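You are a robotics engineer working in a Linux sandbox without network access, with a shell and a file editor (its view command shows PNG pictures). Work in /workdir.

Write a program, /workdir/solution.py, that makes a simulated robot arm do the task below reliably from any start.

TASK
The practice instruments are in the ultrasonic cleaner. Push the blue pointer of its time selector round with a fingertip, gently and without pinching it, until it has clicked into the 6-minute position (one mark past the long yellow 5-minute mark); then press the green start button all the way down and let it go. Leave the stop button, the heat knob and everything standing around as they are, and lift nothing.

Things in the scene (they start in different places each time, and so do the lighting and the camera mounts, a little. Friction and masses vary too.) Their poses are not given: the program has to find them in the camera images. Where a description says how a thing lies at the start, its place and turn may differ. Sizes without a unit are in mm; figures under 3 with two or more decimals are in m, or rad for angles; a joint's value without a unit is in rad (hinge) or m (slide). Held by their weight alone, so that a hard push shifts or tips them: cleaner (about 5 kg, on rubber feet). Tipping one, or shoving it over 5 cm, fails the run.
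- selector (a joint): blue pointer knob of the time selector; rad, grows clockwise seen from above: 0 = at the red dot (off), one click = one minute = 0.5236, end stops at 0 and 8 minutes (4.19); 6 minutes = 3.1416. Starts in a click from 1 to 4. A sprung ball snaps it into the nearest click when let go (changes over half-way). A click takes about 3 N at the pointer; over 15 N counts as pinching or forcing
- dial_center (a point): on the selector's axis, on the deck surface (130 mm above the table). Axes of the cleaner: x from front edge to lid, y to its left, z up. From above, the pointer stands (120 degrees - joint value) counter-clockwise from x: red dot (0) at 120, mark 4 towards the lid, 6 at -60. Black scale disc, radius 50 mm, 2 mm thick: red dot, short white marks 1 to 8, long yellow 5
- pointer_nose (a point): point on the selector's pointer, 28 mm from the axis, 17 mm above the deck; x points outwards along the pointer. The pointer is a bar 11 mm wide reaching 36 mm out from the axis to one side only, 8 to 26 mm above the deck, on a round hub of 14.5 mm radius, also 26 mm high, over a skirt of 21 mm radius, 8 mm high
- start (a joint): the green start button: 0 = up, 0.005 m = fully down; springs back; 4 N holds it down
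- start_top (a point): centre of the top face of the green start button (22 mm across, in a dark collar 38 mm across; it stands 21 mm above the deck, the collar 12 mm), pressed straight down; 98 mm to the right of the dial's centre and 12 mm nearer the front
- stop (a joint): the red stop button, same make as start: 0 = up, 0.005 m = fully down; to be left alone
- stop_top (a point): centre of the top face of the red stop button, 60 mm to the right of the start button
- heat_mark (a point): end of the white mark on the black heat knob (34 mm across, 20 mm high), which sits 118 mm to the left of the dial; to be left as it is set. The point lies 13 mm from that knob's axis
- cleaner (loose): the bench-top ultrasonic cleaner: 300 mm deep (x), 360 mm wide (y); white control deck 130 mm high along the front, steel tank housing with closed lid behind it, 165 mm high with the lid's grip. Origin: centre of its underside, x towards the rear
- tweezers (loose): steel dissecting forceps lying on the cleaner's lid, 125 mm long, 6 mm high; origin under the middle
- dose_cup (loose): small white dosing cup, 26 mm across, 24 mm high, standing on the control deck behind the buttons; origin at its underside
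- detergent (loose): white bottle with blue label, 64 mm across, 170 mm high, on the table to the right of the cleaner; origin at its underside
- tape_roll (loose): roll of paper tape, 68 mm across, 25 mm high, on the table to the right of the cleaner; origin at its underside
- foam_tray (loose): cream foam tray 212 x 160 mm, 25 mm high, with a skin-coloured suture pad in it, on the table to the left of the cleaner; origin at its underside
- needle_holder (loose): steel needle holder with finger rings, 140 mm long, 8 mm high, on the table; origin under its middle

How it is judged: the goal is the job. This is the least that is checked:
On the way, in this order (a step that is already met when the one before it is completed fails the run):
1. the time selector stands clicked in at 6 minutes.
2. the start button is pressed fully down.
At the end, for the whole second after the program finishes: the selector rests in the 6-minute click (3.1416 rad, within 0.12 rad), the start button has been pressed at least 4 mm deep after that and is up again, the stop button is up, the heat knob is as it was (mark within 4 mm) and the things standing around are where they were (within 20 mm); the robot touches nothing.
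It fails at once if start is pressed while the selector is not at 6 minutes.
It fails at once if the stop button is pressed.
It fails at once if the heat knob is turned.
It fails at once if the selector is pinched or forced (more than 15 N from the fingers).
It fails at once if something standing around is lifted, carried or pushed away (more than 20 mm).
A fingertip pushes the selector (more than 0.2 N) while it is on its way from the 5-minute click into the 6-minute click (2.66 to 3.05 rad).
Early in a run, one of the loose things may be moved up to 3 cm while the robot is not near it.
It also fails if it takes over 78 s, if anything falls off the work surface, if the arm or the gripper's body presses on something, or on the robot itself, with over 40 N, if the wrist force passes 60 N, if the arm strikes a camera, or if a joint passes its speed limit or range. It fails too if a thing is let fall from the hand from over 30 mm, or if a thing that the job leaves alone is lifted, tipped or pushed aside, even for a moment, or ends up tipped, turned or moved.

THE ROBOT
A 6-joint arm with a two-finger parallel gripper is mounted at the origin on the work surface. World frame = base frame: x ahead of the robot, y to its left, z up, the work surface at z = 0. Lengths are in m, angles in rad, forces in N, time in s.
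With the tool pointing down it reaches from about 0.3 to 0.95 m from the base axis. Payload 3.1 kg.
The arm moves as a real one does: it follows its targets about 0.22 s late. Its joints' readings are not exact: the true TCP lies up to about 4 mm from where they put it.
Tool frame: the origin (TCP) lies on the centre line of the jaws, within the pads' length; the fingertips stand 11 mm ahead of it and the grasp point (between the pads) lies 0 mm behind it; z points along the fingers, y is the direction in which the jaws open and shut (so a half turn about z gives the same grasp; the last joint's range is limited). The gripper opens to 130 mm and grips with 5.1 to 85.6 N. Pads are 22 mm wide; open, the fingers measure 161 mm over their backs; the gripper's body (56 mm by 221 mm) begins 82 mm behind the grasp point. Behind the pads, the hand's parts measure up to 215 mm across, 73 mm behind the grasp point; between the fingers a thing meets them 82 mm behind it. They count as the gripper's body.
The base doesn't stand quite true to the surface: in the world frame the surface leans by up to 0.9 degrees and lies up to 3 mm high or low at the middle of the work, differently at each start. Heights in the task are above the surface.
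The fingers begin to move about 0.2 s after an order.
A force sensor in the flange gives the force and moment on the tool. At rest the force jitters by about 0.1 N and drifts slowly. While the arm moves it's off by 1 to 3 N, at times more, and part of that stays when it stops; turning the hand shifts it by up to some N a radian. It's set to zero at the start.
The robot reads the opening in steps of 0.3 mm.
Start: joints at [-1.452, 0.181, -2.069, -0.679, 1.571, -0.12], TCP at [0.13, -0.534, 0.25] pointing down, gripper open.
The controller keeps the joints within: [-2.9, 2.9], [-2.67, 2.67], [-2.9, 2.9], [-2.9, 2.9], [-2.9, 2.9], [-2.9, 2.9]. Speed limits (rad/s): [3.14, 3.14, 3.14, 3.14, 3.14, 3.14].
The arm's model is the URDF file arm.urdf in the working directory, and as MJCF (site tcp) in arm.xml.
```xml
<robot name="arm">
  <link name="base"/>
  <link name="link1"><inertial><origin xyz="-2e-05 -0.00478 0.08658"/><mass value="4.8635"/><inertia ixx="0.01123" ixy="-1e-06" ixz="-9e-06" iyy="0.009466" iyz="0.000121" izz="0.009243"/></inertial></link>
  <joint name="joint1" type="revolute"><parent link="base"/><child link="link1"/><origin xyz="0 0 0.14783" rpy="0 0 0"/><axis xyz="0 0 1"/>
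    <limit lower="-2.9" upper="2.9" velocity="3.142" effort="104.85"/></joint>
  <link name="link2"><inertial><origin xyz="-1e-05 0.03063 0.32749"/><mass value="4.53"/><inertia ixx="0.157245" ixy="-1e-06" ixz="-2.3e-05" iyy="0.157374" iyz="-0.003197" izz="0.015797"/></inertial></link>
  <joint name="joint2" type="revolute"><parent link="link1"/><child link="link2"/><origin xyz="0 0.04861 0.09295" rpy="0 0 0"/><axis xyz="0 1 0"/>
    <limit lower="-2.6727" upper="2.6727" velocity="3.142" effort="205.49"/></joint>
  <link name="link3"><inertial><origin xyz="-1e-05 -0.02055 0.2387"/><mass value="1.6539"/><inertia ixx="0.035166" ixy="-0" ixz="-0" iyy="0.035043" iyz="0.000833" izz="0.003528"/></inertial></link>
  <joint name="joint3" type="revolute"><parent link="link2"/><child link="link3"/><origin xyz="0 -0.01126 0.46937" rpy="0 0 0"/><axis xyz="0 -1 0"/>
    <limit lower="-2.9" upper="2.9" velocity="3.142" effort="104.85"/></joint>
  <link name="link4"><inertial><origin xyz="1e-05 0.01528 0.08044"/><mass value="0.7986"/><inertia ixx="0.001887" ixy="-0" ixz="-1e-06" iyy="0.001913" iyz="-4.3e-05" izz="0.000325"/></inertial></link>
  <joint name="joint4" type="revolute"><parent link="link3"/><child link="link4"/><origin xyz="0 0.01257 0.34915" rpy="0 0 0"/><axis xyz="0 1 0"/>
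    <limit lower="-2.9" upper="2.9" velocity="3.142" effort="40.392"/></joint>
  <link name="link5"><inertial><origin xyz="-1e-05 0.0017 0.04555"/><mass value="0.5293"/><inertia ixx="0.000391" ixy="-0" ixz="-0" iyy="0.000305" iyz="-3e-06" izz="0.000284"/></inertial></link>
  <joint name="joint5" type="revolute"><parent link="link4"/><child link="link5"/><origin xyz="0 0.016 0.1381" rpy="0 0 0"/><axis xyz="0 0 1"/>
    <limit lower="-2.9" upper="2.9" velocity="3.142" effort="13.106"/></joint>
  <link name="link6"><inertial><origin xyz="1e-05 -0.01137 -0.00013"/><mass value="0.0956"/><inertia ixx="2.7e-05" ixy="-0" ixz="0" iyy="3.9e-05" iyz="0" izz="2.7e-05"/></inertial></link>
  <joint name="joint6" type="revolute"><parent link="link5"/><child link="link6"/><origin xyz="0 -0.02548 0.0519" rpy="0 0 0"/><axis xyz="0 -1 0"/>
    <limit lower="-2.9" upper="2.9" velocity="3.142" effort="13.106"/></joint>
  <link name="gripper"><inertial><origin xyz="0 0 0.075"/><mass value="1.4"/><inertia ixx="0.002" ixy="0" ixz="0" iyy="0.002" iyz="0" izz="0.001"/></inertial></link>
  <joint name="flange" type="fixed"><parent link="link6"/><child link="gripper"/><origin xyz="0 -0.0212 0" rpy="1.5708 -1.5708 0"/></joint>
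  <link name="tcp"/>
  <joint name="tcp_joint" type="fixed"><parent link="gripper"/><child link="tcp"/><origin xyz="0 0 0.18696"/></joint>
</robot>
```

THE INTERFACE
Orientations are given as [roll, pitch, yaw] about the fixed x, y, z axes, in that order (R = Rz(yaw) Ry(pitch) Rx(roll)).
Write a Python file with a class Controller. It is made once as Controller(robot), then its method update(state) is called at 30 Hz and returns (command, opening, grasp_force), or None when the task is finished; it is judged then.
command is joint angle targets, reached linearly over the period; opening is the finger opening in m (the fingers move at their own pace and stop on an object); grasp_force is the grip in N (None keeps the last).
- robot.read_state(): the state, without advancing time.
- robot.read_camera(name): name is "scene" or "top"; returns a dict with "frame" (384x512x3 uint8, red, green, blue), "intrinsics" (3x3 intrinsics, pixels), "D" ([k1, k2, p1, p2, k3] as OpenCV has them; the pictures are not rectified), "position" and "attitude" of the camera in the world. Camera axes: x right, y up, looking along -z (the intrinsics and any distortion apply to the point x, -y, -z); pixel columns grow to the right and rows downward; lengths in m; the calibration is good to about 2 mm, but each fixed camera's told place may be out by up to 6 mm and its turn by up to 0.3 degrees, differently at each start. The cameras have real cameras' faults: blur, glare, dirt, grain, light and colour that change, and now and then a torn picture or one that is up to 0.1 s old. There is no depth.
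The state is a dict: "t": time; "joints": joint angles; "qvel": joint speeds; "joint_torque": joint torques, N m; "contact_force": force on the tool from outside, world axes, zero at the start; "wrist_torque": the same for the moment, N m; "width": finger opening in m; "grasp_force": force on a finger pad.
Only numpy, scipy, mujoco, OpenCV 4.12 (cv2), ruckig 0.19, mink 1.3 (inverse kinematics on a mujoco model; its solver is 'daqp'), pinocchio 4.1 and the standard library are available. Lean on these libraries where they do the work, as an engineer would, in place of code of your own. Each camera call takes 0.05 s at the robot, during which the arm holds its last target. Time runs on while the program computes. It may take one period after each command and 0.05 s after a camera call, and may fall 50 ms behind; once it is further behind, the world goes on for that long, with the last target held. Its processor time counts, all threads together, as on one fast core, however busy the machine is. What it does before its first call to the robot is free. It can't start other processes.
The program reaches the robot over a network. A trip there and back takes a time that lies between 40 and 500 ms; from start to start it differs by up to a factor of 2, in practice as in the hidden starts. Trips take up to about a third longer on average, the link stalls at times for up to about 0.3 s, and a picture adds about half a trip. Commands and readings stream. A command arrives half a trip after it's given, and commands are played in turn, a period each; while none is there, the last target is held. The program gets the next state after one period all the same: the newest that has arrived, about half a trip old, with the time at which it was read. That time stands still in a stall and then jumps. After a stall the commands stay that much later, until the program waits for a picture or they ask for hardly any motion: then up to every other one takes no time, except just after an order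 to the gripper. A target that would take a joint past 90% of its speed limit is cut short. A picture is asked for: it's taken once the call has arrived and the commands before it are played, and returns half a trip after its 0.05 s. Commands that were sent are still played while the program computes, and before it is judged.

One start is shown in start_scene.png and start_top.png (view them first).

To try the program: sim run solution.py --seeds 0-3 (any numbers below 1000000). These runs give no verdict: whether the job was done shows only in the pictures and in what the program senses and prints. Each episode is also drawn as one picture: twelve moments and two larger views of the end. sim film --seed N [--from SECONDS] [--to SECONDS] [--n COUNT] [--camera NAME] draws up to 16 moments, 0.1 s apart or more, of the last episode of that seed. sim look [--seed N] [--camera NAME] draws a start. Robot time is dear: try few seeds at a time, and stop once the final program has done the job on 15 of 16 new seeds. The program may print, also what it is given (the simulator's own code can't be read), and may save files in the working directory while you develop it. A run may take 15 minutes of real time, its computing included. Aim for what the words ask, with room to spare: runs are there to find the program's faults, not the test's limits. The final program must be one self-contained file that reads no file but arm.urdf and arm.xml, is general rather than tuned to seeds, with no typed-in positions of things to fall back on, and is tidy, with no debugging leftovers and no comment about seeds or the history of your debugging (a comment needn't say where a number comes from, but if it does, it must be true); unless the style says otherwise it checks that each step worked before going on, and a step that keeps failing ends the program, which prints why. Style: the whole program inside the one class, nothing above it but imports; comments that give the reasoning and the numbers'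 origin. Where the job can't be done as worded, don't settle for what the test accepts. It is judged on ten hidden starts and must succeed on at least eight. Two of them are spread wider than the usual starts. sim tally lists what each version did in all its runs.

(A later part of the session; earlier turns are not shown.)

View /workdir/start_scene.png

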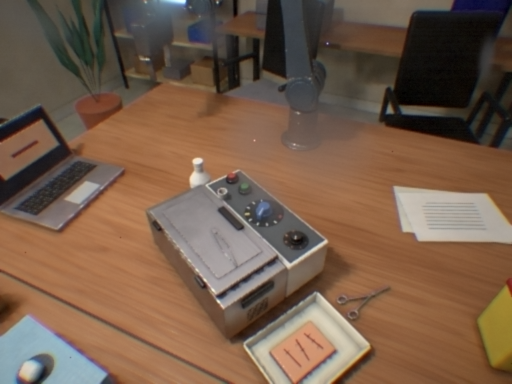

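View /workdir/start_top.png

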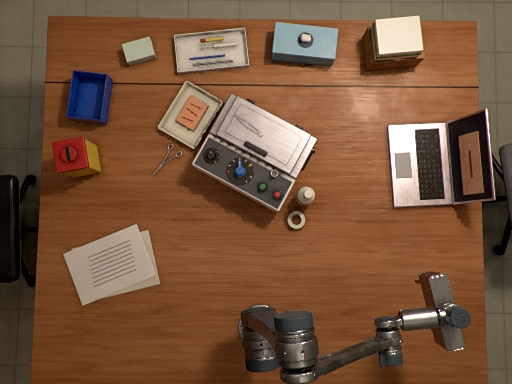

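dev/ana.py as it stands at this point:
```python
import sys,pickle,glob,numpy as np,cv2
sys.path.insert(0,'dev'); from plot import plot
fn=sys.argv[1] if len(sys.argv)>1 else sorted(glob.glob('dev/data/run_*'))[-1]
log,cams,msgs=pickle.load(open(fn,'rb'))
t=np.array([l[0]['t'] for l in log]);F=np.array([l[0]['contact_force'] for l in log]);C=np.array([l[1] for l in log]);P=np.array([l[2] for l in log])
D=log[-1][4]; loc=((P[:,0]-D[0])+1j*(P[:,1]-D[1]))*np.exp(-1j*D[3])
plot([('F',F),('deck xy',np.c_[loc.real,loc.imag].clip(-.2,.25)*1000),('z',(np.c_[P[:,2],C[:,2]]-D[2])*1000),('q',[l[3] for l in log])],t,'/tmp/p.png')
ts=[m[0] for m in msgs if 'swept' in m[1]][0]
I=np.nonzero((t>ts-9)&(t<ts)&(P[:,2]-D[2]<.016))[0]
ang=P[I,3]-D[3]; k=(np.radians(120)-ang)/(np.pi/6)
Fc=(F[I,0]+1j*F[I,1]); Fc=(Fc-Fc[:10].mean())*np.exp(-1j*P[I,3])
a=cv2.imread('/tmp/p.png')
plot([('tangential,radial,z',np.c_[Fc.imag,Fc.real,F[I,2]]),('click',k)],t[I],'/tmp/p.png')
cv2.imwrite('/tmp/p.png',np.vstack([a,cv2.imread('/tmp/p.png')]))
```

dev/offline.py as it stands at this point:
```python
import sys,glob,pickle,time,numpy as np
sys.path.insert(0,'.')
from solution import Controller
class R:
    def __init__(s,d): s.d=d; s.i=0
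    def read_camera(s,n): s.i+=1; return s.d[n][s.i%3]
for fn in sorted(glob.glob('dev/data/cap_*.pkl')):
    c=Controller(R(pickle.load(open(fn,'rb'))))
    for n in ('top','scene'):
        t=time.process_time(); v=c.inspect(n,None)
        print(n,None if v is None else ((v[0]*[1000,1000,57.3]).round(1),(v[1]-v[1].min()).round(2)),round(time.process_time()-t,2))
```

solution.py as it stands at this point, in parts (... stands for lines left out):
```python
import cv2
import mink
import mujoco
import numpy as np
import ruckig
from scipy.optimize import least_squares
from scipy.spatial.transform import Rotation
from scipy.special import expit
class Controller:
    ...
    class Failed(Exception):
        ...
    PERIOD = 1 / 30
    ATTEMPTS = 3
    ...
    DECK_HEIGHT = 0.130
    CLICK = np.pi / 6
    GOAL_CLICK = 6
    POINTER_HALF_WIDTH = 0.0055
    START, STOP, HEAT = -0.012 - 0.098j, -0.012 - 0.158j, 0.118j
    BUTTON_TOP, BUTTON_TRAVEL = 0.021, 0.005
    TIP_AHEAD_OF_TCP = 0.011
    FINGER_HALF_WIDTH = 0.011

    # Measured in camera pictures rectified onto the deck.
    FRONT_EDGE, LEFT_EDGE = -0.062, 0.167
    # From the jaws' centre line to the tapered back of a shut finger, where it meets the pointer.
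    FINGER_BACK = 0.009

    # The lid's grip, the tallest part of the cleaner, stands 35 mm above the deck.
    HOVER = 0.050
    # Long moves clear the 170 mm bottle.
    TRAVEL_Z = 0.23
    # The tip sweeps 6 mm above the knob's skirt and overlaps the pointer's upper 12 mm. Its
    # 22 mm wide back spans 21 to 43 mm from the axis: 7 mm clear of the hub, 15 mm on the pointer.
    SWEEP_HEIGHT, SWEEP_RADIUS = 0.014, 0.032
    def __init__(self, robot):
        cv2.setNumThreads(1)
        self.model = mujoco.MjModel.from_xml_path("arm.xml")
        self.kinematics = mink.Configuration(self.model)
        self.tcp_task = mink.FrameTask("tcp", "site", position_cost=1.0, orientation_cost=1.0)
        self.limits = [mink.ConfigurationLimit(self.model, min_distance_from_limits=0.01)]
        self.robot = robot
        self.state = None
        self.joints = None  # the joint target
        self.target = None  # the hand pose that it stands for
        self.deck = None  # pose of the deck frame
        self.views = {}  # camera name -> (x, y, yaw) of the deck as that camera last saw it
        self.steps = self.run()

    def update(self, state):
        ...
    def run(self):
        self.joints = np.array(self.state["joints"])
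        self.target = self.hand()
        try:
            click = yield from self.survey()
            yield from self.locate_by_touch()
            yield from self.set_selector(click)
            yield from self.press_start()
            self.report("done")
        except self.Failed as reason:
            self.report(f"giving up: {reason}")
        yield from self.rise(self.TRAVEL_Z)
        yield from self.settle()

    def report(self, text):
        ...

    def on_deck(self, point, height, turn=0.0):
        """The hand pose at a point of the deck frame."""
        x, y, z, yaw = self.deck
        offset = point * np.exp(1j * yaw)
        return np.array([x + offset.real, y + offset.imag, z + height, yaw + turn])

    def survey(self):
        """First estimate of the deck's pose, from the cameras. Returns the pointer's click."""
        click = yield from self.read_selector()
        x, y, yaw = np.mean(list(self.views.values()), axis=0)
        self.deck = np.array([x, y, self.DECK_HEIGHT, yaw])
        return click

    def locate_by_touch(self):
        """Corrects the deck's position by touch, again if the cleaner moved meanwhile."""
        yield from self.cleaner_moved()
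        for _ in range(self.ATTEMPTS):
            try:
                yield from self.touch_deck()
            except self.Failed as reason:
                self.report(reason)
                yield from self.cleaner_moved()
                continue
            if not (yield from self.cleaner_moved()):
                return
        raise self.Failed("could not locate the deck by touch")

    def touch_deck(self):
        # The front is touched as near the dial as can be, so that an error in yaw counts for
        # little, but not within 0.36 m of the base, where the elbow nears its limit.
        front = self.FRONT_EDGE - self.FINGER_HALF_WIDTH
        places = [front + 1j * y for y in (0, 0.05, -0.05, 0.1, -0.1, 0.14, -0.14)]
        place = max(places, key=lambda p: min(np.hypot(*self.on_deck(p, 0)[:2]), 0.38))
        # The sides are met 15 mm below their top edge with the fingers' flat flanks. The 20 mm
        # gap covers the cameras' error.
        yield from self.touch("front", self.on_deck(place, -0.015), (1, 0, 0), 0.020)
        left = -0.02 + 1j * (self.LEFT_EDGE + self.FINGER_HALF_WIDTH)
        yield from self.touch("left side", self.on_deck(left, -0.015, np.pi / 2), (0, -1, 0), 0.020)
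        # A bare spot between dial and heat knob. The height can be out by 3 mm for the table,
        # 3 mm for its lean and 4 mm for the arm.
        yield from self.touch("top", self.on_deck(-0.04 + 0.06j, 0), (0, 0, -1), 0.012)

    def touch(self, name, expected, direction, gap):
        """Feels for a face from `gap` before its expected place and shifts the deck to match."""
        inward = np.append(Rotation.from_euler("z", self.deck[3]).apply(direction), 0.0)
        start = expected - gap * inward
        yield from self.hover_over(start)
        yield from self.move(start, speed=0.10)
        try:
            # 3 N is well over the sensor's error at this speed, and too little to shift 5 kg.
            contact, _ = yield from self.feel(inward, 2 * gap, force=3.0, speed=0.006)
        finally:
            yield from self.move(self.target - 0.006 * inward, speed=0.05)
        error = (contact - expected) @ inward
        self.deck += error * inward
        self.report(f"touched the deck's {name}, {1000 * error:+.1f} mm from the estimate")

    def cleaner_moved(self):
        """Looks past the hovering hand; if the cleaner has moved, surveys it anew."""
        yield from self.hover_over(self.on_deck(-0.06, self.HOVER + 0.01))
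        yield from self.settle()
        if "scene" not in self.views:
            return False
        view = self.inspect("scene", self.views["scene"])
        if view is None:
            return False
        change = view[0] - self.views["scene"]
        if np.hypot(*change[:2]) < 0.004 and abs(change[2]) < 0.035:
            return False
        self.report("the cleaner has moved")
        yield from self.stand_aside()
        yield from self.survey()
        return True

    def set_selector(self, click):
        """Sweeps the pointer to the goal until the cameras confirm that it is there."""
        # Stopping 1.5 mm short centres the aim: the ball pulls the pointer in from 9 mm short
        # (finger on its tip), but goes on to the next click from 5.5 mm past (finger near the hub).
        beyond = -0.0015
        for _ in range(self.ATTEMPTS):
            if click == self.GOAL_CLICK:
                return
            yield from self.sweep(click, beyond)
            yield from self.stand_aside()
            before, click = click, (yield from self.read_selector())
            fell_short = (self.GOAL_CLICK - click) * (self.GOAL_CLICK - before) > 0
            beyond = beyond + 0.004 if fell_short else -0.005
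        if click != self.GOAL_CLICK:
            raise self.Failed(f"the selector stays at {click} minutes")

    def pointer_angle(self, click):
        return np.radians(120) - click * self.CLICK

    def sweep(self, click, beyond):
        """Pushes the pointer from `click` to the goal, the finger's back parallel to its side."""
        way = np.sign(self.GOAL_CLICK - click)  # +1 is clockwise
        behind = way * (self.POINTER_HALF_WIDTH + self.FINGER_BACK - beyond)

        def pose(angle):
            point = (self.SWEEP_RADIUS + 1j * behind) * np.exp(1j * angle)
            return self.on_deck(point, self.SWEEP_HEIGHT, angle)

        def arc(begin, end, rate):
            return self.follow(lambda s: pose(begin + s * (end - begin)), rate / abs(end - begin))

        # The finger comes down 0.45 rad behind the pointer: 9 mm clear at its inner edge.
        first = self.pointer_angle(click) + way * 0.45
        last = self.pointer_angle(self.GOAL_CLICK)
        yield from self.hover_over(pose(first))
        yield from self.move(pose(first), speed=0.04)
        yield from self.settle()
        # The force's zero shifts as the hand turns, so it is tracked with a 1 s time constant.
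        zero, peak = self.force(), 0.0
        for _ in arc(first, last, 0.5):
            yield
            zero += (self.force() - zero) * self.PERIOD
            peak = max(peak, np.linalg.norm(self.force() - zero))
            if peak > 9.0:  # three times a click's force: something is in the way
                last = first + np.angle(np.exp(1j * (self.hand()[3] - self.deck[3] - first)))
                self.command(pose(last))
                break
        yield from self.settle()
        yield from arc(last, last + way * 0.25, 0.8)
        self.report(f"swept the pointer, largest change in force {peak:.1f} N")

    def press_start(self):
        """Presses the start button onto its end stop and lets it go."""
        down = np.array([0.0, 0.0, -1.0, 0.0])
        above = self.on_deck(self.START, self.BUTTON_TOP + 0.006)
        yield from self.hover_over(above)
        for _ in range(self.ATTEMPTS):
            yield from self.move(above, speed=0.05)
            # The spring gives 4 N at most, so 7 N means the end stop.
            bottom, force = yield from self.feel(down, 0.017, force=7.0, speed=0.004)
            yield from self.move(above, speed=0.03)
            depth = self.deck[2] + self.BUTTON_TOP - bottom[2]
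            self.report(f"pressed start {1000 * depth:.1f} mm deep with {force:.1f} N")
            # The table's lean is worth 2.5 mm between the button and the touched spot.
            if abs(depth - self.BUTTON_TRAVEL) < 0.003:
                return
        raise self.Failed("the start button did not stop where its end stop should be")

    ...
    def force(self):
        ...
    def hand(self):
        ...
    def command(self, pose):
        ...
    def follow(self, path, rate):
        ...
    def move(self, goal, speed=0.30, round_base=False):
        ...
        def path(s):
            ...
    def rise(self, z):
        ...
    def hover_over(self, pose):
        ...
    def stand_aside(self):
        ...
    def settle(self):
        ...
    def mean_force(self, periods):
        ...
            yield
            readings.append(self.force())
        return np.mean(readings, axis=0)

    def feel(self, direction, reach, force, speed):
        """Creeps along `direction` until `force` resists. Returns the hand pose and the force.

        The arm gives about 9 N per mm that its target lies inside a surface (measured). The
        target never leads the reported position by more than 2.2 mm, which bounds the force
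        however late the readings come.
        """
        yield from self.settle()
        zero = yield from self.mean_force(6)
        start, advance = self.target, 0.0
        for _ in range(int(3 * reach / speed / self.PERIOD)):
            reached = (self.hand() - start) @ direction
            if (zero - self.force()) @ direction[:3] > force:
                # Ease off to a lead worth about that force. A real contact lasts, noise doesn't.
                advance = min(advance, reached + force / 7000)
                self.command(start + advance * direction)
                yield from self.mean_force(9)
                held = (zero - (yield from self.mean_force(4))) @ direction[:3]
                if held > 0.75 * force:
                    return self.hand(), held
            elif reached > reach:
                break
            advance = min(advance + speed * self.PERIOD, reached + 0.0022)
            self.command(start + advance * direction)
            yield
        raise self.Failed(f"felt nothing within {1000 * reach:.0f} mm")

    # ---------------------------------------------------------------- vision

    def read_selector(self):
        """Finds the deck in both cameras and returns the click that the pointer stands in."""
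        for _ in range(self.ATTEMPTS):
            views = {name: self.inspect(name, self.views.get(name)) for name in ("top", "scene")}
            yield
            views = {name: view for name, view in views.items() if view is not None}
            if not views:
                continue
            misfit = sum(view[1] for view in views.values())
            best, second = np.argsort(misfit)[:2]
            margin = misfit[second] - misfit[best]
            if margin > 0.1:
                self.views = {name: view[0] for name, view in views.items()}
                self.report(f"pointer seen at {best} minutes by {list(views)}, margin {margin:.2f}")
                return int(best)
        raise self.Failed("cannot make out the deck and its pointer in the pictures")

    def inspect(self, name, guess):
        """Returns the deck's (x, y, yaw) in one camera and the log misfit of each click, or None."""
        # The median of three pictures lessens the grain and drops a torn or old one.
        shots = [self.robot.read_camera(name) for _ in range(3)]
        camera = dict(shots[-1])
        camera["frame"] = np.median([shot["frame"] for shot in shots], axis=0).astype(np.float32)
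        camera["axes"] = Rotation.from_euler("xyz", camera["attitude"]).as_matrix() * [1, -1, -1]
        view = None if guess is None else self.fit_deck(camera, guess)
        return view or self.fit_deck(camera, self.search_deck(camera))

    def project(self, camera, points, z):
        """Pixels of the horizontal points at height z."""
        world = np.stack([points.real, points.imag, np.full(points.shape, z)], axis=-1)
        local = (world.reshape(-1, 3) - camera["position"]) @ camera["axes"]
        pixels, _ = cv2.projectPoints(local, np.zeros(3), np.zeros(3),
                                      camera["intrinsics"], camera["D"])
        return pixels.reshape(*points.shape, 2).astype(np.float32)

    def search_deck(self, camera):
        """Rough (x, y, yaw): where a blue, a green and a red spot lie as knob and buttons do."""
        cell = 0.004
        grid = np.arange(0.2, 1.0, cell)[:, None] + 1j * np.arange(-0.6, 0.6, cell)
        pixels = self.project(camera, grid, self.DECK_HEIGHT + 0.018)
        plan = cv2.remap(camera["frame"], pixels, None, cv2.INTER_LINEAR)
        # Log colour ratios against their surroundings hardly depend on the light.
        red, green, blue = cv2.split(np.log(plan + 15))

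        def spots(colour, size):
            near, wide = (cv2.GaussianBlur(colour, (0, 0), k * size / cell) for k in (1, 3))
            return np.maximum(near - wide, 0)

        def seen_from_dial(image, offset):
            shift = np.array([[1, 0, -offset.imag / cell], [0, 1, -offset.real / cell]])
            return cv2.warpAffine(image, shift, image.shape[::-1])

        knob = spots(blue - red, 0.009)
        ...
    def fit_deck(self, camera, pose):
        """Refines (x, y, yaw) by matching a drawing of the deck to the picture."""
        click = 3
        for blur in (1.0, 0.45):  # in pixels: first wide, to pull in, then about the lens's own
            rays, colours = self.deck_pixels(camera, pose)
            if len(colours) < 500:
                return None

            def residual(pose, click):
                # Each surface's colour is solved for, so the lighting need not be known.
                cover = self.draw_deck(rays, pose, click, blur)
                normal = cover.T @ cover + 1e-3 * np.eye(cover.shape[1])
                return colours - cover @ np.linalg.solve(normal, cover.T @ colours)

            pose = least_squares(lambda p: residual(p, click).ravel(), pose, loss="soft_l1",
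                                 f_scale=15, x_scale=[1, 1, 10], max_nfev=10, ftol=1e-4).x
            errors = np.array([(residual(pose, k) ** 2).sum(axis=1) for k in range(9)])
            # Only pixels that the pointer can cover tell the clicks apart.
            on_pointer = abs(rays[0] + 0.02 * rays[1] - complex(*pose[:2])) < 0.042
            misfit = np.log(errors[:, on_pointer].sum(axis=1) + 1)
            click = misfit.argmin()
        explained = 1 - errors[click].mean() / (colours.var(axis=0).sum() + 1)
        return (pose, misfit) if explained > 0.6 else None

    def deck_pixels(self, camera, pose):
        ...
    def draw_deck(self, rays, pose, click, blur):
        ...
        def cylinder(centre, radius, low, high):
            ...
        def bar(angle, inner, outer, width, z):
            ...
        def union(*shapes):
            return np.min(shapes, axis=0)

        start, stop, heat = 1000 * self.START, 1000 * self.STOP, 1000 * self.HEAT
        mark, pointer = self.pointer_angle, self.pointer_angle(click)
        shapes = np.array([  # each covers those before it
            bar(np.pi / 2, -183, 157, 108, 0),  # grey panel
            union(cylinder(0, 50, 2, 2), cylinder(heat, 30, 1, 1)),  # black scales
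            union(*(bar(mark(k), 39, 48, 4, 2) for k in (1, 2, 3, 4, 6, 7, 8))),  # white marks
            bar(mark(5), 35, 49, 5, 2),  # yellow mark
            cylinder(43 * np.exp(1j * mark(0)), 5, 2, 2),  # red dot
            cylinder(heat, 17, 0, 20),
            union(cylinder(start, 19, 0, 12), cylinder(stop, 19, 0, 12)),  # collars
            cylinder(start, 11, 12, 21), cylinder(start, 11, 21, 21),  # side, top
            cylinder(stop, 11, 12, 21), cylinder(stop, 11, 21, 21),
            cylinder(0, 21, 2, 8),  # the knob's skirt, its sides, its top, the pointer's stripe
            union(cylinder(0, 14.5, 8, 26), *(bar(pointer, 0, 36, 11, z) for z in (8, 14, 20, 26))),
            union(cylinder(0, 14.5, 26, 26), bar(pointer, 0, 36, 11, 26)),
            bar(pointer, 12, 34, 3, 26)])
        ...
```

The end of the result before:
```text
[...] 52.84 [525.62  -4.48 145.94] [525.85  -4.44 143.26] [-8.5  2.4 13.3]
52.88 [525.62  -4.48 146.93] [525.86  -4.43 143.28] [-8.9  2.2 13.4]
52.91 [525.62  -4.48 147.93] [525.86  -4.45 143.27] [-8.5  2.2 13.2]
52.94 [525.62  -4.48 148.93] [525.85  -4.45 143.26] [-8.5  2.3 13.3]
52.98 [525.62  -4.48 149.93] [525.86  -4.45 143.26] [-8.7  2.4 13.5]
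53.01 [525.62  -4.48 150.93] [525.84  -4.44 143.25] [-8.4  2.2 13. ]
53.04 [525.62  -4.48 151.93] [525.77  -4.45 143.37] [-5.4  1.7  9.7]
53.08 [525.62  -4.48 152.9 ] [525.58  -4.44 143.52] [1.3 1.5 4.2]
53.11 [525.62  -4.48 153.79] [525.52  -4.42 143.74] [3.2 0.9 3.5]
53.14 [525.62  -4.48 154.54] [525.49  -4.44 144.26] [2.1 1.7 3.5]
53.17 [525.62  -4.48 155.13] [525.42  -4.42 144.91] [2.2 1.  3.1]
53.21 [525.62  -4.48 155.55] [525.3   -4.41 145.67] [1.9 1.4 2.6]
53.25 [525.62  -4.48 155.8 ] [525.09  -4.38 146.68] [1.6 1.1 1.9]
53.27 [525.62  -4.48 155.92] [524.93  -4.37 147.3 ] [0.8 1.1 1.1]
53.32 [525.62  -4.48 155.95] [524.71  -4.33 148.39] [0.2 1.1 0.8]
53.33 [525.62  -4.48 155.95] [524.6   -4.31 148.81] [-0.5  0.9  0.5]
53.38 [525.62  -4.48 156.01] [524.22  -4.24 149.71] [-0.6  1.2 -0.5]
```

```bash
cd /workdir; cat > dev/watch.py <<'E'
import numpy as np, pickle, time, cv2
class Controller:
    def __init__(s, robot): s.r=robot; s.out={'top':[], 'scene':[], 'seq':[]}; s.next=0; s.q=None
    def update(s, st):
        if s.q is None:
            s.q=st['joints']
            for i in range(3):
                for n in ('top','scene'):
                    s.out[n].append(s.r.read_camera(n))
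                    if n=='top': s.out['seq'].append((s.r.read_state()['t'],s.out[n][-1]['frame']))
        if st['t']>s.next:
            s.next=st['t']+1.; s.out['seq'].append((st['t'],s.r.read_camera('top')['frame']))
        if st['t']<13: return s.q,.13,None
        fn='/workdir/dev/data/cap_%d.pkl'%(time.time_ns()); print(fn); pickle.dump(s.out, open(fn,'wb'))
E
time sim run dev/watch.py --seeds 10-17 | grep -v peaks
python - <<'E'
import pickle,glob,cv2,numpy as np
ims=[]
for fn in sorted(glob.glob('dev/data/cap_*'))[8:]:
    seq=pickle.load(open(fn,'rb'))['seq']
    def N(f):
        g=np.log(cv2.GaussianBlur(f.astype(np.float32).mean(2),(0,0),1.2)+10); return g-cv2.GaussianBlur(g,(0,0),10)
    a=N(seq[0][1]); print(fn[-10:],[(round(t,1),int((abs(N(f)-a)>.2).sum())) for t,f in seq[1:]])
    im=seq[-1][1][...,::-1].copy(); im[abs(N(seq[-1][1])-a)>.2]=(0,255,0); ims.append(im)
cv2.imwrite('/tmp/z.png',np.vstack([np.hstack(ims[:4]),np.hstack(ims[4:8])]))
E
```

View /tmp/z.png

```text
seed 10: ran (14.55 s)
  printed:
    /workdir/dev/data/cap_1799222539963887754.pkl
seed 11: ran (14.42 s)
  printed:
    /workdir/dev/data/cap_1799222540775264005.pkl
seed 12: ran (14.42 s)
  printed:
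    /workdir/dev/data/cap_1799222537472856872.pkl
seed 13: ran (14.44 s)
  printed:
    /workdir/dev/data/cap_1799222541744271800.pkl
seed 14: ran (14.42 s)
  printed:
    /workdir/dev/data/cap_1799222619387139372.pkl
seed 15: ran (14.4 s)
  printed:
    /workdir/dev/data/cap_1799222624049633252.pkl
seed 16: ran (14.43 s)
  printed:
    /workdir/dev/data/cap_1799222626435399669.pkl
seed 17: ran (14.42 s)
  printed:
    /workdir/dev/data/cap_1799222624600328804.pkl
seed 10 drawn, picture: /workdir/pics/film_19_10.png
seed 11 drawn, picture: /workdir/pics/film_19_11.png
seed 12 drawn, picture: /workdir/pics/film_19_12.png
seed 13 drawn, picture: /workdir/pics/film_19_13.png
seed 14 drawn, picture: /workdir/pics/film_19_14.png
seed 15 drawn, picture: /workdir/pics/film_19_15.png
seed 16 drawn, picture: /workdir/pics/film_19_16.png
seed 17 drawn, picture: /workdir/pics/film_19_17.png
8 run
856872.pkl [(0.5, 1), (0.9, 5), (1.1, 0), (2.2, 1), (3.2, 0), (4.2, 1), (5.2, 1), (6.2, 1), (7.3, 1), (8.3, 0), (9.3, 5), (10.3, 2), (11.4, 0), (12.4, 0)]
887754.pkl [(0.6, 0), (0.9, 2), (1.2, 2), (2.3, 3), (3.3, 0), (4.3, 0), (5.3, 2), (6.3, 3), (7.3, 0), (8.3, 0), (9.3, 1), (10.4, 0), (11.4, 0), (12.4, 0)]
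264005.pkl [(0.6, 175), (1.0, 0), (1.2, 120), (2.3, 0), (3.3, 3), (4.3, 0), (5.3, 0), (6.3, 0), (7.4, 26), (8.4, 0), (9.4, 0), (10.5, 0), (11.5, 0), (12.5, 76)]
271800.pkl [(0.6, 49), (1.1, 23), (1.4, 47), (2.4, 39), (3.4, 16), (4.4, 16), (5.4, 40), (6.5, 9), (7.5, 28), (8.5, 52), (9.6, 9), (10.6, 30), (11.6, 18), (12.7, 19)]
139372.pkl [(0.5, 23), (0.9, 95), (1.1, 45), (2.1, 5), (3.1, 0), (4.2, 49), (5.2, 73), (6.2, 3), (7.2, 0), (8.2, 48), (9.2, 22), (10.3, 3), (11.3, 19), (12.3, 71)]
633252.pkl [(0.5, 0), (0.9, 1), (1.2, 3), (2.2, 1), (3.2, 1), (4.2, 0), (5.2, 2), (6.3, 0), (7.3, 0), (8.3, 2), (9.4, 0), (10.4, 0), (11.5, 0), (12.5, 0)]
328804.pkl [(0.5, 0), (0.8, 0), (1.0, 0), (2.1, 0), (3.1, 1), (4.1, 0), (5.1, 0), (6.2, 0), (7.2, 0), (8.2, 0), (9.2, 0), (10.2, 0), (11.3, 0), (12.3, 0)]
399669.pkl [(0.6, 377), (1.0, 270), (1.2, 294), (2.2, 283), (3.2, 296), (4.2, 360), (5.2, 340), (6.2, 303), (7.3, 150), (8.3, 282), (9.3, 194), (10.3, 251), (11.3, 318), (12.4, 361)]

real	3m4.190s
user	0m0.081s
sys	0m0.017s
```

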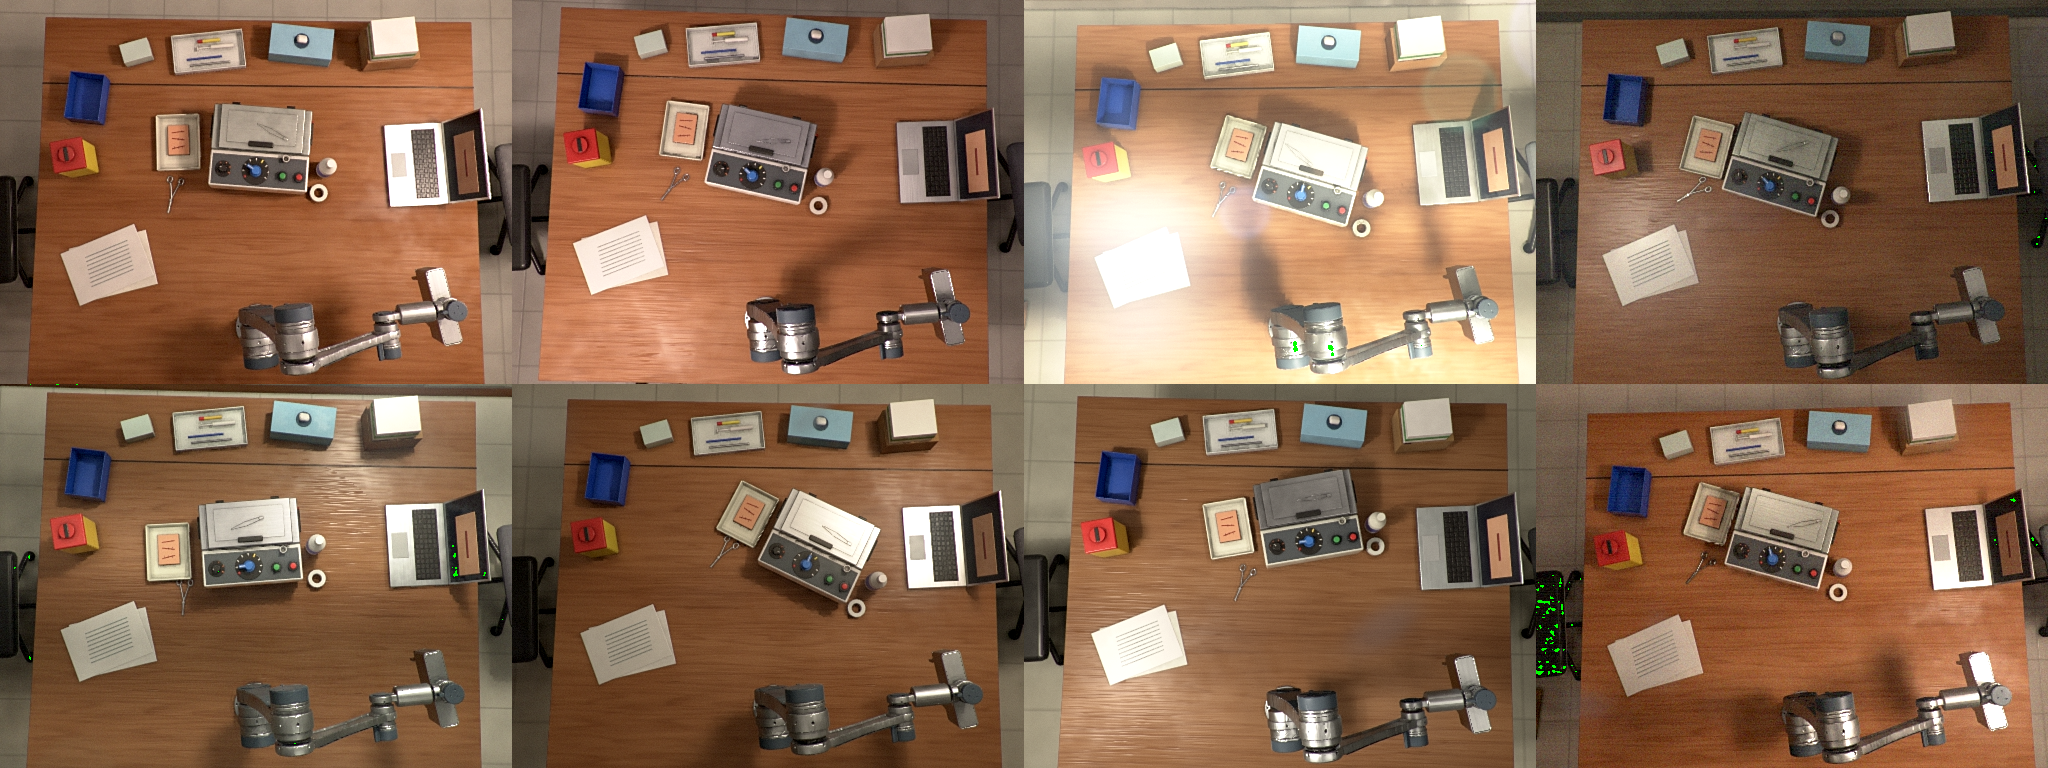

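```bash
cd /workdir; python - <<'E'
import pickle,glob,numpy as np
np.set_printoptions(suppress=True,linewidth=200)
for fn in sorted(glob.glob('dev/data/run_*')):
    log,cams,msgs=pickle.load(open(fn,'rb'))
    t=np.array([l[0]['t'] for l in log]);F=np.array([l[0]['contact_force'] for l in log]);P=np.array([l[2] for l in log]);D=log[-1][4]
    G=np.array([l[0]['grasp_force'] for l in log]);W=np.array([l[0]['width'] for l in log])
    ts=[m[0] for m in msgs if 'swept' in m[1]][0]
    I=np.nonzero((t>ts-9)&(t<ts-1)&(P[:,2]-D[2]<.016))[0]
    k=(np.radians(120)-(P[I,3]-D[3]))/(np.pi/6); Ft=((F[I,0]+1j*F[I,1])*np.exp(-1j*P[I,3])).imag
    on=[]
    for c in range(1,6):
        ks=np.arange(c-.3,c+.4,.01); sc=[Ft[(k>x)&(k<x+.2)].mean()-Ft[(k<=x)&(k>x-.25)].mean() for x in ks]; on.append((ks[np.nanargmax(sc)]-c)*np.pi/6*36)
    print('onset mm late',np.round(on,1)); print('grasp',G[::40].round(1),G[I][::6].round(1),np.unique(W[200:]))
E
sed -i 's/        return (pose, misfit) if explained > 0.6/        self.ex=explained\n&/' solution.py
sed -i 's/round(time.process_time()-t,2))/round(c.ex,2))/' dev/offline.py
OMP_NUM_THREADS=1 OPENBLAS_NUM_THREADS=1 python dev/offline.py | tail -16; sed -i '/self.ex=explained/d' solution.py
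```

```text
onset mm late [2.5 1.1 1.5 2.3 1.3]
grasp [0.  0.  0.  0.  0.  0.  0.  5.9 0.  0.  0.  0.  0.  0.  1.1 0.  0.  0.  0.  0.  3.5 0.  0.  0.  0.  0.3 0.  0.2 1.  0.1 0.  0.  0.  0.  0.  0.  1.  5.7 0. ] [0.  0.  0.  0.  0.  0.  0.  0.  0.  1.  0.4 0.  0.  0.4 0.9 0.4 0.  0.  0.  1.2 0.9 0.5 0.  0.  1.  0.9 0.4 0.  0.  1.  1.  0.3 0.  0.  0. ] [0.000322]
onset mm late [1.5 2.1 2.5 1.7 2.1]
grasp [0.  0.  0.  0.  0.  0.  0.  6.5 0.  0.  0.  0.  0.  0.  3.2 0.  0.  0.  0.  7.8 0.  0.  0.  0.  0.  0.  0.  1.1 0.2 0.  0.  0.  0.  0.  0.  0.  1.7 0.8 0. ] [0.  0.  0.  0.  0.  0.  0.  0.  0.  1.2 0.7 0.3 0.  0.  0.6 0.8 0.5 0.  0.  0.  1.2 0.8 0.4 0.  0.  1.  1.  0.5 0.  0.  0.1 1.  0.6 0.  0. ] [0.000322]
top (array([572.2,  19.4,  -4.1]), array([0.74, 0.71, 0.  , 0.77, 0.8 , 0.78, 0.81, 0.79, 0.79])) 0.84
scene (array([573.9,  16.2,  -4.4]), array([1.07, 1.04, 0.  , 0.84, 0.88, 1.02, 1.01, 0.94, 0.83])) 0.81
top (array([532.5,  66.6, -11.1]), array([1.08, 1.06, 0.  , 1.05, 1.09, 1.06, 1.06, 1.06, 1.06])) 0.89
scene (array([533.7,  68.6, -10.7]), array([1.36, 1.19, 0.  , 1.3 , 1.33, 1.33, 1.29, 1.22, 1.17])) 0.85
top (array([477.1, -42.8, -16.8]), array([0.92, 0.93, 0.92, 0.9 , 0.  , 0.89, 0.93, 0.93, 0.93])) 0.85
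scene (array([496.1, -42.7, -17.6]), array([0.46, 0.28, 0.2 , 0.2 , 0.  , 0.19, 0.39, 0.38, 0.19])) 0.61
top (array([520.5, 101.9, -17. ]), array([0.97, 0.98, 0.  , 0.96, 0.96, 0.92, 0.95, 0.96, 0.96])) 0.86
scene (array([511.9, 100. , -17. ]), array([1.5 , 1.34, 0.  , 1.41, 1.47, 1.51, 1.48, 1.39, 1.32])) 0.87
top (array([508.4,  40.9,   5.8]), array([0.8 , 0.  , 0.88, 0.88, 0.89, 0.87, 0.88, 0.87, 0.86])) 0.8
scene (array([512.7,  40.1,   5.4]), array([0.74, 0.  , 0.99, 1.04, 0.95, 1.08, 1.15, 1.12, 1.06])) 0.75
top (array([ 524.2, -101.2,  -25. ]), array([0.76, 0.77, 0.78, 0.75, 0.  , 0.77, 0.78, 0.77, 0.76])) 0.79
scene (array([ 531.6, -101. ,  -24.4]), array([1.25, 1.22, 1.21, 1.16, 0.  , 0.94, 1.08, 1.16, 1.12])) 0.83
top (array([607.5, -61.9,  10.5]), array([1.15, 0.  , 1.14, 1.14, 1.14, 1.17, 1.1 , 1.14, 1.13])) 0.88
scene (array([620.8, -68.9,  11.4]), array([1.02, 0.  , 1.17, 1.14, 1.22, 1.22, 1.19, 1.18, 1.16])) 0.85
top (array([567.4,  95.8, -16.2]), array([0.69, 0.73, 0.74, 0.  , 0.73, 0.71, 0.76, 0.74, 0.73])) 0.86
scene (array([575.2, 108.6, -16.8]), array([1.07, 1.06, 0.97, 0.  , 0.71, 0.83, 0.89, 0.91, 0.83])) 0.89
```

```bash
cd /workdir; python - <<'E'
import pickle,glob,numpy as np,cv2
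d=pickle.load(open(sorted(glob.glob('dev/data/cap_*'))[10],'rb'))
f=np.median([c['frame'] for c in d['scene']],0).astype(np.uint8)[...,::-1]
cv2.imwrite('/tmp/z.png',np.hstack([cv2.resize(f,None,fx=1.5625,fy=1.5625),cv2.resize(f[130:250,150:320],None,fx=5,fy=5,interpolation=cv2.INTER_CUBIC)]))
E
```

View /tmp/z.png

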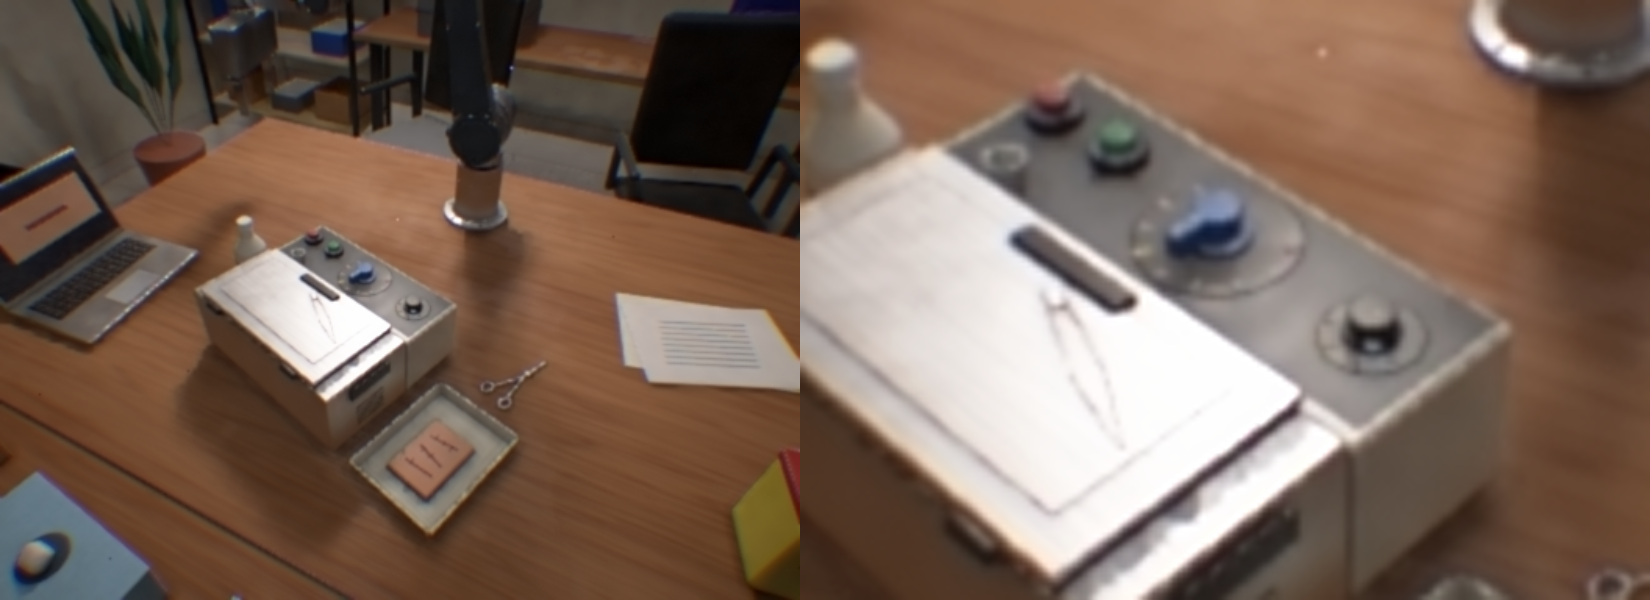

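```bash
cd /workdir; python - <<'E'
s=open('solution.py').read()
def between(a,b,new):
    global s
    i=s.index(a); j=s.index(b,i); s=s[:i]+new+s[j:]
def rep(a,b):
    global s
    assert s.count(a)==1,a; s=s.replace(a,b)

rep('''        self.tcp_task = mink.FrameTask("tcp", "site", position_cost=1.0, orientation_cost=1.0)
''','''        # Should the last joint reach its limit, the hand's yaw gives way and not its position.
        self.tcp_task = mink.FrameTask("tcp", "site", 1.0, orientation_cost=[1.0, 1.0, 0.01])
''')
rep('''            click = yield from self.survey()
''','''            click = yield from self.read_selector()
''')
between('    def survey(self):','    def touch(self, name','''    def locate_by_touch(self):
        """Corrects the deck's position by touching its front, its left side and its top."""
        yield from self.cleaner_moved()
        for _ in range(self.ATTEMPTS):
            try:
                yield from self.touch_sides()
                felt = True
            except self.Failed as reason:
                self.report(reason)
                felt = False
            # A move between the last look and a touch would be counted twice, so it means a redo.
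            if not (yield from self.cleaner_moved()) and felt:
                break
        else:
            raise self.Failed("could not locate the deck's sides by touch")
        # The height can be out by 3 mm for the table, 3 mm for its lean and 4 mm for the arm.
        yield from self.touch("top", self.on_deck(self.BARE_SPOT, 0), (0, 0, -1), gap=0.012)

    def touch_sides(self):
        """Meets two sides 15 mm below their top edge with the fingers' flat flanks."""
        # The front is touched as near the dial as can be, so that an error in yaw counts for
        # little, but if possible 0.38 m or more from the base: closer in, the elbow nears its limit.
        edge = self.FRONT_EDGE - self.FINGER_HALF_WIDTH
        places = [self.on_deck(edge + 1j * y, -0.015)
                  for y in (0, 0.05, -0.05, 0.1, -0.1, 0.14, -0.14)]
        front = max(places, key=lambda pose: min(np.hypot(*pose[:2]), 0.38))
        # The gap covers the top camera's worst case of 6 mm + 0.3 degrees x 1.8 m, and the arm's 4 mm.
        yield from self.touch("front", front, (1, 0, 0), gap=0.020)
        edge = self.LEFT_EDGE + self.FINGER_HALF_WIDTH
        left = self.on_deck(-0.02 + 1j * edge, -0.015, turn=np.pi / 2)
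        yield from self.touch("left side", left, (0, -1, 0), gap=0.020)

''')
rep('''            # 3 N is well over the sensor's error at this speed, and too little to shift 5 kg.
            contact, _ = yield from self.feel(inward, 2 * gap, force=3.0, speed=0.006)
''','''            # At this speed the force jitters by about 0.3 N (measured), so 2.5 N is a contact.
            contact, _ = yield from self.feel(inward, 2 * gap, force=2.5, speed=0.0055)
''')
between('    def cleaner_moved(self):','    def pointer_angle','''    def cleaner_moved(self):
        """Looks at the deck past the hovering hand, and follows it if it has moved."""
        yield from self.hover_over(self.on_deck(self.BARE_SPOT, self.HOVER))
        yield from self.settle()
        before = self.deck.copy()
        view = self.inspect("scene", self.views.values()) if "scene" in self.views else None
        if view:
            self.adopt({"scene": view[0]})
        else:
            yield from self.stand_aside()
            yield from self.read_selector()
        return not np.array_equal(self.deck, before)

    def set_selector(self, click):
        """Sweeps the pointer to the goal until the cameras confirm that it is there."""
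        aim = self.GOAL_CLICK
        for _ in range(self.ATTEMPTS):
            if click == self.GOAL_CLICK:
                return
            yield from self.sweep(click, aim)
            yield from self.stand_aside()
            click = yield from self.read_selector()
            if abs(self.GOAL_CLICK - click) == 1:  # a near miss shows which way the aim is off
                aim += 0.3 * (self.GOAL_CLICK - click)
        if click != self.GOAL_CLICK:
            raise self.Failed(f"the selector stays at {click} minutes")

''')
between('    def sweep(self','        def pose(angle)','''    def sweep(self, click, aim):
        """Pushes the pointer from `click` to `aim`, the finger's back parallel to its side."""
        way = np.sign(self.GOAL_CLICK - click)  # +1 is clockwise
        # Trailing by 1.5 mm centres the aim: the ball pulls the pointer in from 9 mm short (finger
        # on its tip), but takes it on to the next click from 5.5 mm past (finger near the hub).
        behind = way * (self.POINTER_HALF_WIDTH + self.FINGER_BACK + 0.0015)

''')
between('        # The finger comes down 0.45','    def press_start','''        # The finger comes down 0.4 rad behind the pointer: 9 mm clear at its inner edge.
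        first = self.pointer_angle(click) + way * 0.4
        yield from self.hover_over(pose(first))
        yield from self.move(pose(first), speed=0.04)
        yield from self.settle()
        # The force's zero shifts as the hand turns, so it is tracked with a 1 s time constant.
        zero, peak = self.force(), 0.0
        for _ in arc(first, self.pointer_angle(aim), rate=0.55):
            yield
            zero += (self.force() - zero) * self.PERIOD
            peak = max(peak, np.linalg.norm(self.force() - zero))
            if peak > 9.0:  # three times a click's force: something is in the way
                break
        else:
            yield from self.settle()
        # Back off before rising, so that the finger does not drag on the pointer.
        last = self.target[3] - self.deck[3]
        yield from arc(last, last + way * 0.3, rate=0.8)
        self.report(f"swept the pointer, largest change in force {peak:.1f} N")

''')
rep("self.BUTTON_TOP + 0.006)","self.BUTTON_TOP + 0.005)")
rep("self.feel(down, 0.017, force=7.0","self.feel(down, 0.015, force=7.0")
rep('''            # The table's lean is worth 2.5 mm between the button and the touched spot.
            if abs(depth - self.BUTTON_TRAVEL) < 0.003:''','''            # The table's lean is worth 1 mm between the button and the bare spot; the collar
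            # would stop the finger 4 mm lower than the end stop does.
            if abs(depth - self.BUTTON_TRAVEL) < 0.002:''')
rep('''    # From the jaws' centre line to the tapered back of a shut finger, where it meets the pointer.
''','''    # From the jaws' centre line to the tapered back of a shut finger, where it meets the pointer;
    # read off the pictures and checked against where the clicks' force sets in.
''')
rep('''    # The lid's grip, the''','''    # Free deck between the dial's scale and the start button's collar, near both jobs.
    BARE_SPOT = -0.046 - 0.053j
    # The lid's grip, the''')
between('        The arm gives about 9 N','        """\n        yield from self.settle()\n        zero = yield','''        The arm gives about 9 N per mm that its target lies inside a surface (measured). The
        target never leads the reported position by more than 2 mm, which keeps the force near
        20 N at worst, however late the readings come: too little to shift the cleaner.
''')
rep('''                # Ease off to a lead worth about that force. A real contact lasts, noise doesn't.
                advance = min(advance, reached + force / 7000)''','''                # Take back the spare lead so that the force stops growing, and wait out the lag:
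                # a real contact lasts, noise doesn't.
                advance = min(advance, reached + force / 7000)''')
rep("reached + 0.0022)","reached + 0.002)")
between('    def read_selector(self):','    def project(','''    def read_selector(self):
        """Finds the deck in both cameras and returns the click that the pointer stands in."""
        for _ in range(self.ATTEMPTS):
            poses, misfit = {}, np.zeros(9)
            for name in ("top", "scene"):
                view = self.inspect(name, [*poses.values(), *self.views.values()])
                if view:
                    poses[name] = view[0]
                    misfit += view[1]
            yield
            best, second = np.argsort(misfit)[:2]
            # Any other click must fit at least 15 % worse; a clear view gives over 60 %.
            margin = misfit[second] - misfit[best]
            if margin > 0.15:
                self.report(f"pointer seen at {best} minutes by the {' and '.join(poses)} camera, "
                            f"margin {margin:.2f}")
                self.adopt(poses)
                return int(best)
        raise self.Failed("cannot make out the deck and its pointer in the pictures")

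    def adopt(self, poses):
        """Takes in the deck's (x, y, yaw) as seen by one or both cameras."""
        if self.deck is None:
            x, y, yaw = np.mean(list(poses.values()), axis=0)
            self.deck = np.array([x, y, self.DECK_HEIGHT, yaw])
        # A camera's error stays the same, so the change that it sees is far better than its pose.
        changes = [poses[name] - self.views[name] for name in poses if name in self.views]
        change = np.mean(changes, axis=0) if changes else np.zeros(3)
        if np.hypot(*change[:2]) > 0.004 or abs(change[2]) > 0.035:
            self.report(f"the cleaner has moved by {1000 * np.hypot(*change[:2]):.0f} mm")
            self.deck[[0, 1, 3]] += change
            self.views = {name: pose + change for name, pose in self.views.items()}
        self.views = poses | self.views

    def inspect(self, name, guesses):
        """Returns the deck's (x, y, yaw) in one camera and the log misfit of each click, or None."""
        # The median of three pictures lessens the grain and drops a torn or old one.
        shots = [self.robot.read_camera(name) for _ in range(3)]
        camera = dict(shots[-1])
        camera["frame"] = np.median([shot["frame"] for shot in shots], axis=0).astype(np.float32)
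        camera["axes"] = Rotation.from_euler("xyz", camera["attitude"]).as_matrix() * [1, -1, -1]
        # The guesses serve when glare washes out the colours that the search goes by.
        for pose in (self.search_deck(camera), *guesses):
            if view := self.fit_deck(camera, pose):
                return view
        return None

''')
rep('''            cylinder(heat, 17, 0, 20),
            union(cylinder(start, 19, 0, 12), cylinder(stop, 19, 0, 12)),  # collars
            cylinder(start, 11, 12, 21), cylinder(start, 11, 21, 21),  # side, top
            cylinder(stop, 11, 12, 21), cylinder(stop, 11, 21, 21),
            cylinder(0, 21, 2, 8),  # the knob's skirt, its sides, its top, the pointer's stripe
''','''            # Sides and tops are drawn apart from here on, as only the tops catch glare.
            cylinder(heat, 17, 0, 20), cylinder(heat, 17, 20, 20),
            union(cylinder(start, 19, 0, 12), cylinder(stop, 19, 0, 12)),  # collars
            union(cylinder(start, 19, 12, 12), cylinder(stop, 19, 12, 12)),
            cylinder(start, 11, 12, 21), cylinder(start, 11, 21, 21),
            cylinder(stop, 11, 12, 21), cylinder(stop, 11, 21, 21),
            cylinder(0, 21, 2, 8), cylinder(0, 21, 8, 8),  # skirt, then hub with pointer
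''')
rep("bar(pointer, 12, 34, 3, 26)])","bar(pointer, 12, 34, 3, 26)])  # white stripe on the pointer")
rep("        return (pose, misfit) if explained > 0.6","        self.ex=explained\n        return (pose, misfit) if explained > 0.6")
open('solution.py','w').write(s)
E
cat > dev/offline.py <<'E'
import sys,glob,pickle,time,numpy as np
sys.path.insert(0,'.'); np.set_printoptions(suppress=True,linewidth=200)
from solution import Controller
class R:
    def __init__(s,d): s.d=d; s.i=0
    def read_camera(s,n): s.i+=1; return s.d[n][s.i%3]
class C(Controller):
    def fit_deck(s,cam,p): s.cam=cam; v=super().fit_deck(cam,p); return v
rng=np.random.default_rng(0)
for fn in sorted(glob.glob('dev/data/cap_*.pkl')):
    c=C(R(pickle.load(open(fn,'rb'))))
    for n in ('top','scene'):
        v=c.inspect(n,[]); ex=c.ex; o=[]
        for r in (.02,.03,.06,.15,.3):
            a=rng.uniform(0,7); w=c.fit_deck(c.cam,v[0]+[r*np.cos(a),r*np.sin(a),rng.normal(0,.1)])
            o.append((round(float(c.ex),2),None if w is None else round(1000*np.hypot(*(w[0]-v[0])[:2]))))
        print(n,(v[0]*[1000,1000,57.3]).round(1),v[1].argmin(),np.sort(v[1]-v[1].min())[1].round(2),round(ex,2),o)
E
OMP_NUM_THREADS=1 OPENBLAS_NUM_THREADS=1 python dev/offline.py
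```

```text
top [474.9 204.6  24. ] 1 1.08 0.85 [(0.29, None), (0.39, None), (0.16, None), (0.66, 142), (0.56, None)]
scene [479.4 211.6  23.8] 1 0.86 0.82 [(0.78, 0), (0.32, None), (0.26, None), (0.31, None), (0.61, 287)]
top [610.3   0.8   7.3] 1 0.95 0.89 [(0.89, 0), (0.4, None), (0.4, None), (0.21, None), (0.15, None)]
scene [623.8  -8.2   7.7] 1 1.17 0.86 [(0.88, 0), (0.5, None), (0.45, None), (0.89, 170), (0.44, None)]
top [544.3  96.2   1.7] 1 1.23 0.83 [(0.35, None), (0.37, None), (0.31, None), (0.42, None), (0.31, None)]
scene [538.3  99.9   2.5] 1 0.93 0.82 [(0.83, 0), (0.43, None), (0.41, None), (0.58, None), (0.51, None)]
top [528.  178.9  -2.4] 2 0.61 0.8 [(0.32, None), (0.15, None), (0.21, None), (0.48, None), (0.8, 302)]
scene [509.9 173.4  -1.3] 2 1.44 0.88 [(0.88, 0), (0.62, 17), (0.49, None), (0.44, None), (0.58, None)]
top [569.8 -22.9 -14.1] 2 0.55 0.89 [(0.86, 0), (0.51, None), (0.34, None), (0.39, None), (0.25, None)]
scene [567.3 -26.4 -13.6] 2 0.89 0.88 [(0.5, None), (0.55, None), (0.39, None), (0.41, None), (0.68, 315)]
top [448.   70.5   3.5] 2 0.99 0.81 [(0.27, None), (0.16, None), (0.2, None), (0.8, 163), (0.24, None)]
scene [440.4  73.8   3.7] 2 0.96 0.77 [(0.78, 0), (0.21, None), (0.35, None), (0.56, None), (0.53, None)]
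top [551.2 106.2 -23.9] 4 1.02 0.9 [(0.35, None), (0.83, 0), (0.22, None), (0.15, None), (0.27, None)]
scene [551.8 103.3 -22.9] 4 1.02 0.89 [(0.9, 0), (0.61, 15), (0.4, None), (0.49, None), (0.38, None)]
top [514.4  76.2   2.1] 1 0.85 0.84 [(0.24, None), (0.39, None), (0.31, None), (0.16, None), (0.55, None)]
scene [516.2  79.2   2.7] 1 0.67 0.87 [(0.79, 28), (0.79, 27), (0.66, 34), (0.74, 131), (0.54, None)]
top [572.2  19.4  -4.1] 2 0.71 0.85 [(0.49, None), (0.34, None), (0.24, None), (0.26, None), (0.19, None)]
scene [573.8  16.1  -4.4] 2 0.99 0.83 [(0.56, None), (0.44, None), (0.68, 70), (0.5, None), (0.68, 310)]
top [532.5  66.6 -11.1] 2 1.08 0.89 [(0.89, 0), (0.83, 0), (0.24, None), (0.5, None), (0.82, 303)]
scene [533.6  68.5 -10.6] 2 1.26 0.88 [(0.88, 0), (0.68, 4), (0.38, None), (0.35, None), (0.48, None)]
top [477.1 -42.9 -16.8] 4 0.95 0.86 [(0.72, 0), (0.26, None), (0.19, None), (0.3, None), (0.6, 278)]
scene [505.9 -34.9 -17.3] 4 0.11 0.65 [(0.61, 1), (0.41, None), (0.46, None), (0.31, None), (0.47, None)]
top [520.5 101.9 -17.1] 2 0.94 0.86 [(0.87, 0), (0.19, None), (0.39, None), (0.32, None), (0.18, None)]
scene [511.7  99.9 -16.9] 2 1.42 0.9 [(0.89, 0), (0.86, 1), (0.53, None), (0.52, None), (0.62, 301)]
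top [508.3  40.8   5.8] 1 0.81 0.8 [(0.72, 0), (0.35, None), (0.21, None), (0.23, None), (0.34, None)]
scene [512.6  40.1   5.5] 1 0.9 0.78 [(0.77, 0), (0.64, 7), (0.53, None), (0.39, None), (0.4, None)]
top [ 524.2 -101.3  -25. ] 4 0.81 0.8 [(0.81, 0), (0.34, None), (0.33, None), (0.42, None), (0.18, None)]
scene [ 531.6 -101.1  -24.4] 4 0.97 0.83 [(0.87, 0), (0.45, None), (0.4, None), (0.37, None), (0.52, None)]
top [607.4 -61.8  10.5] 1 1.15 0.89 [(0.63, 1), (0.25, None), (0.18, None), (0.23, None), (0.46, None)]
scene [620.6 -69.   11.4] 1 1.15 0.88 [(0.6, 19), (0.6, 19), (0.3, None), (0.45, None), (0.41, None)]
top [567.3  95.8 -16.3] 3 0.71 0.86 [(0.87, 0), (0.33, None), (0.23, None), (0.21, None), (0.29, None)]
scene [575.5 108.5 -16.8] 3 0.87 0.9 [(0.9, 0), (0.73, 28), (0.7, 50), (0.8, 150), (0.36, None)]
```

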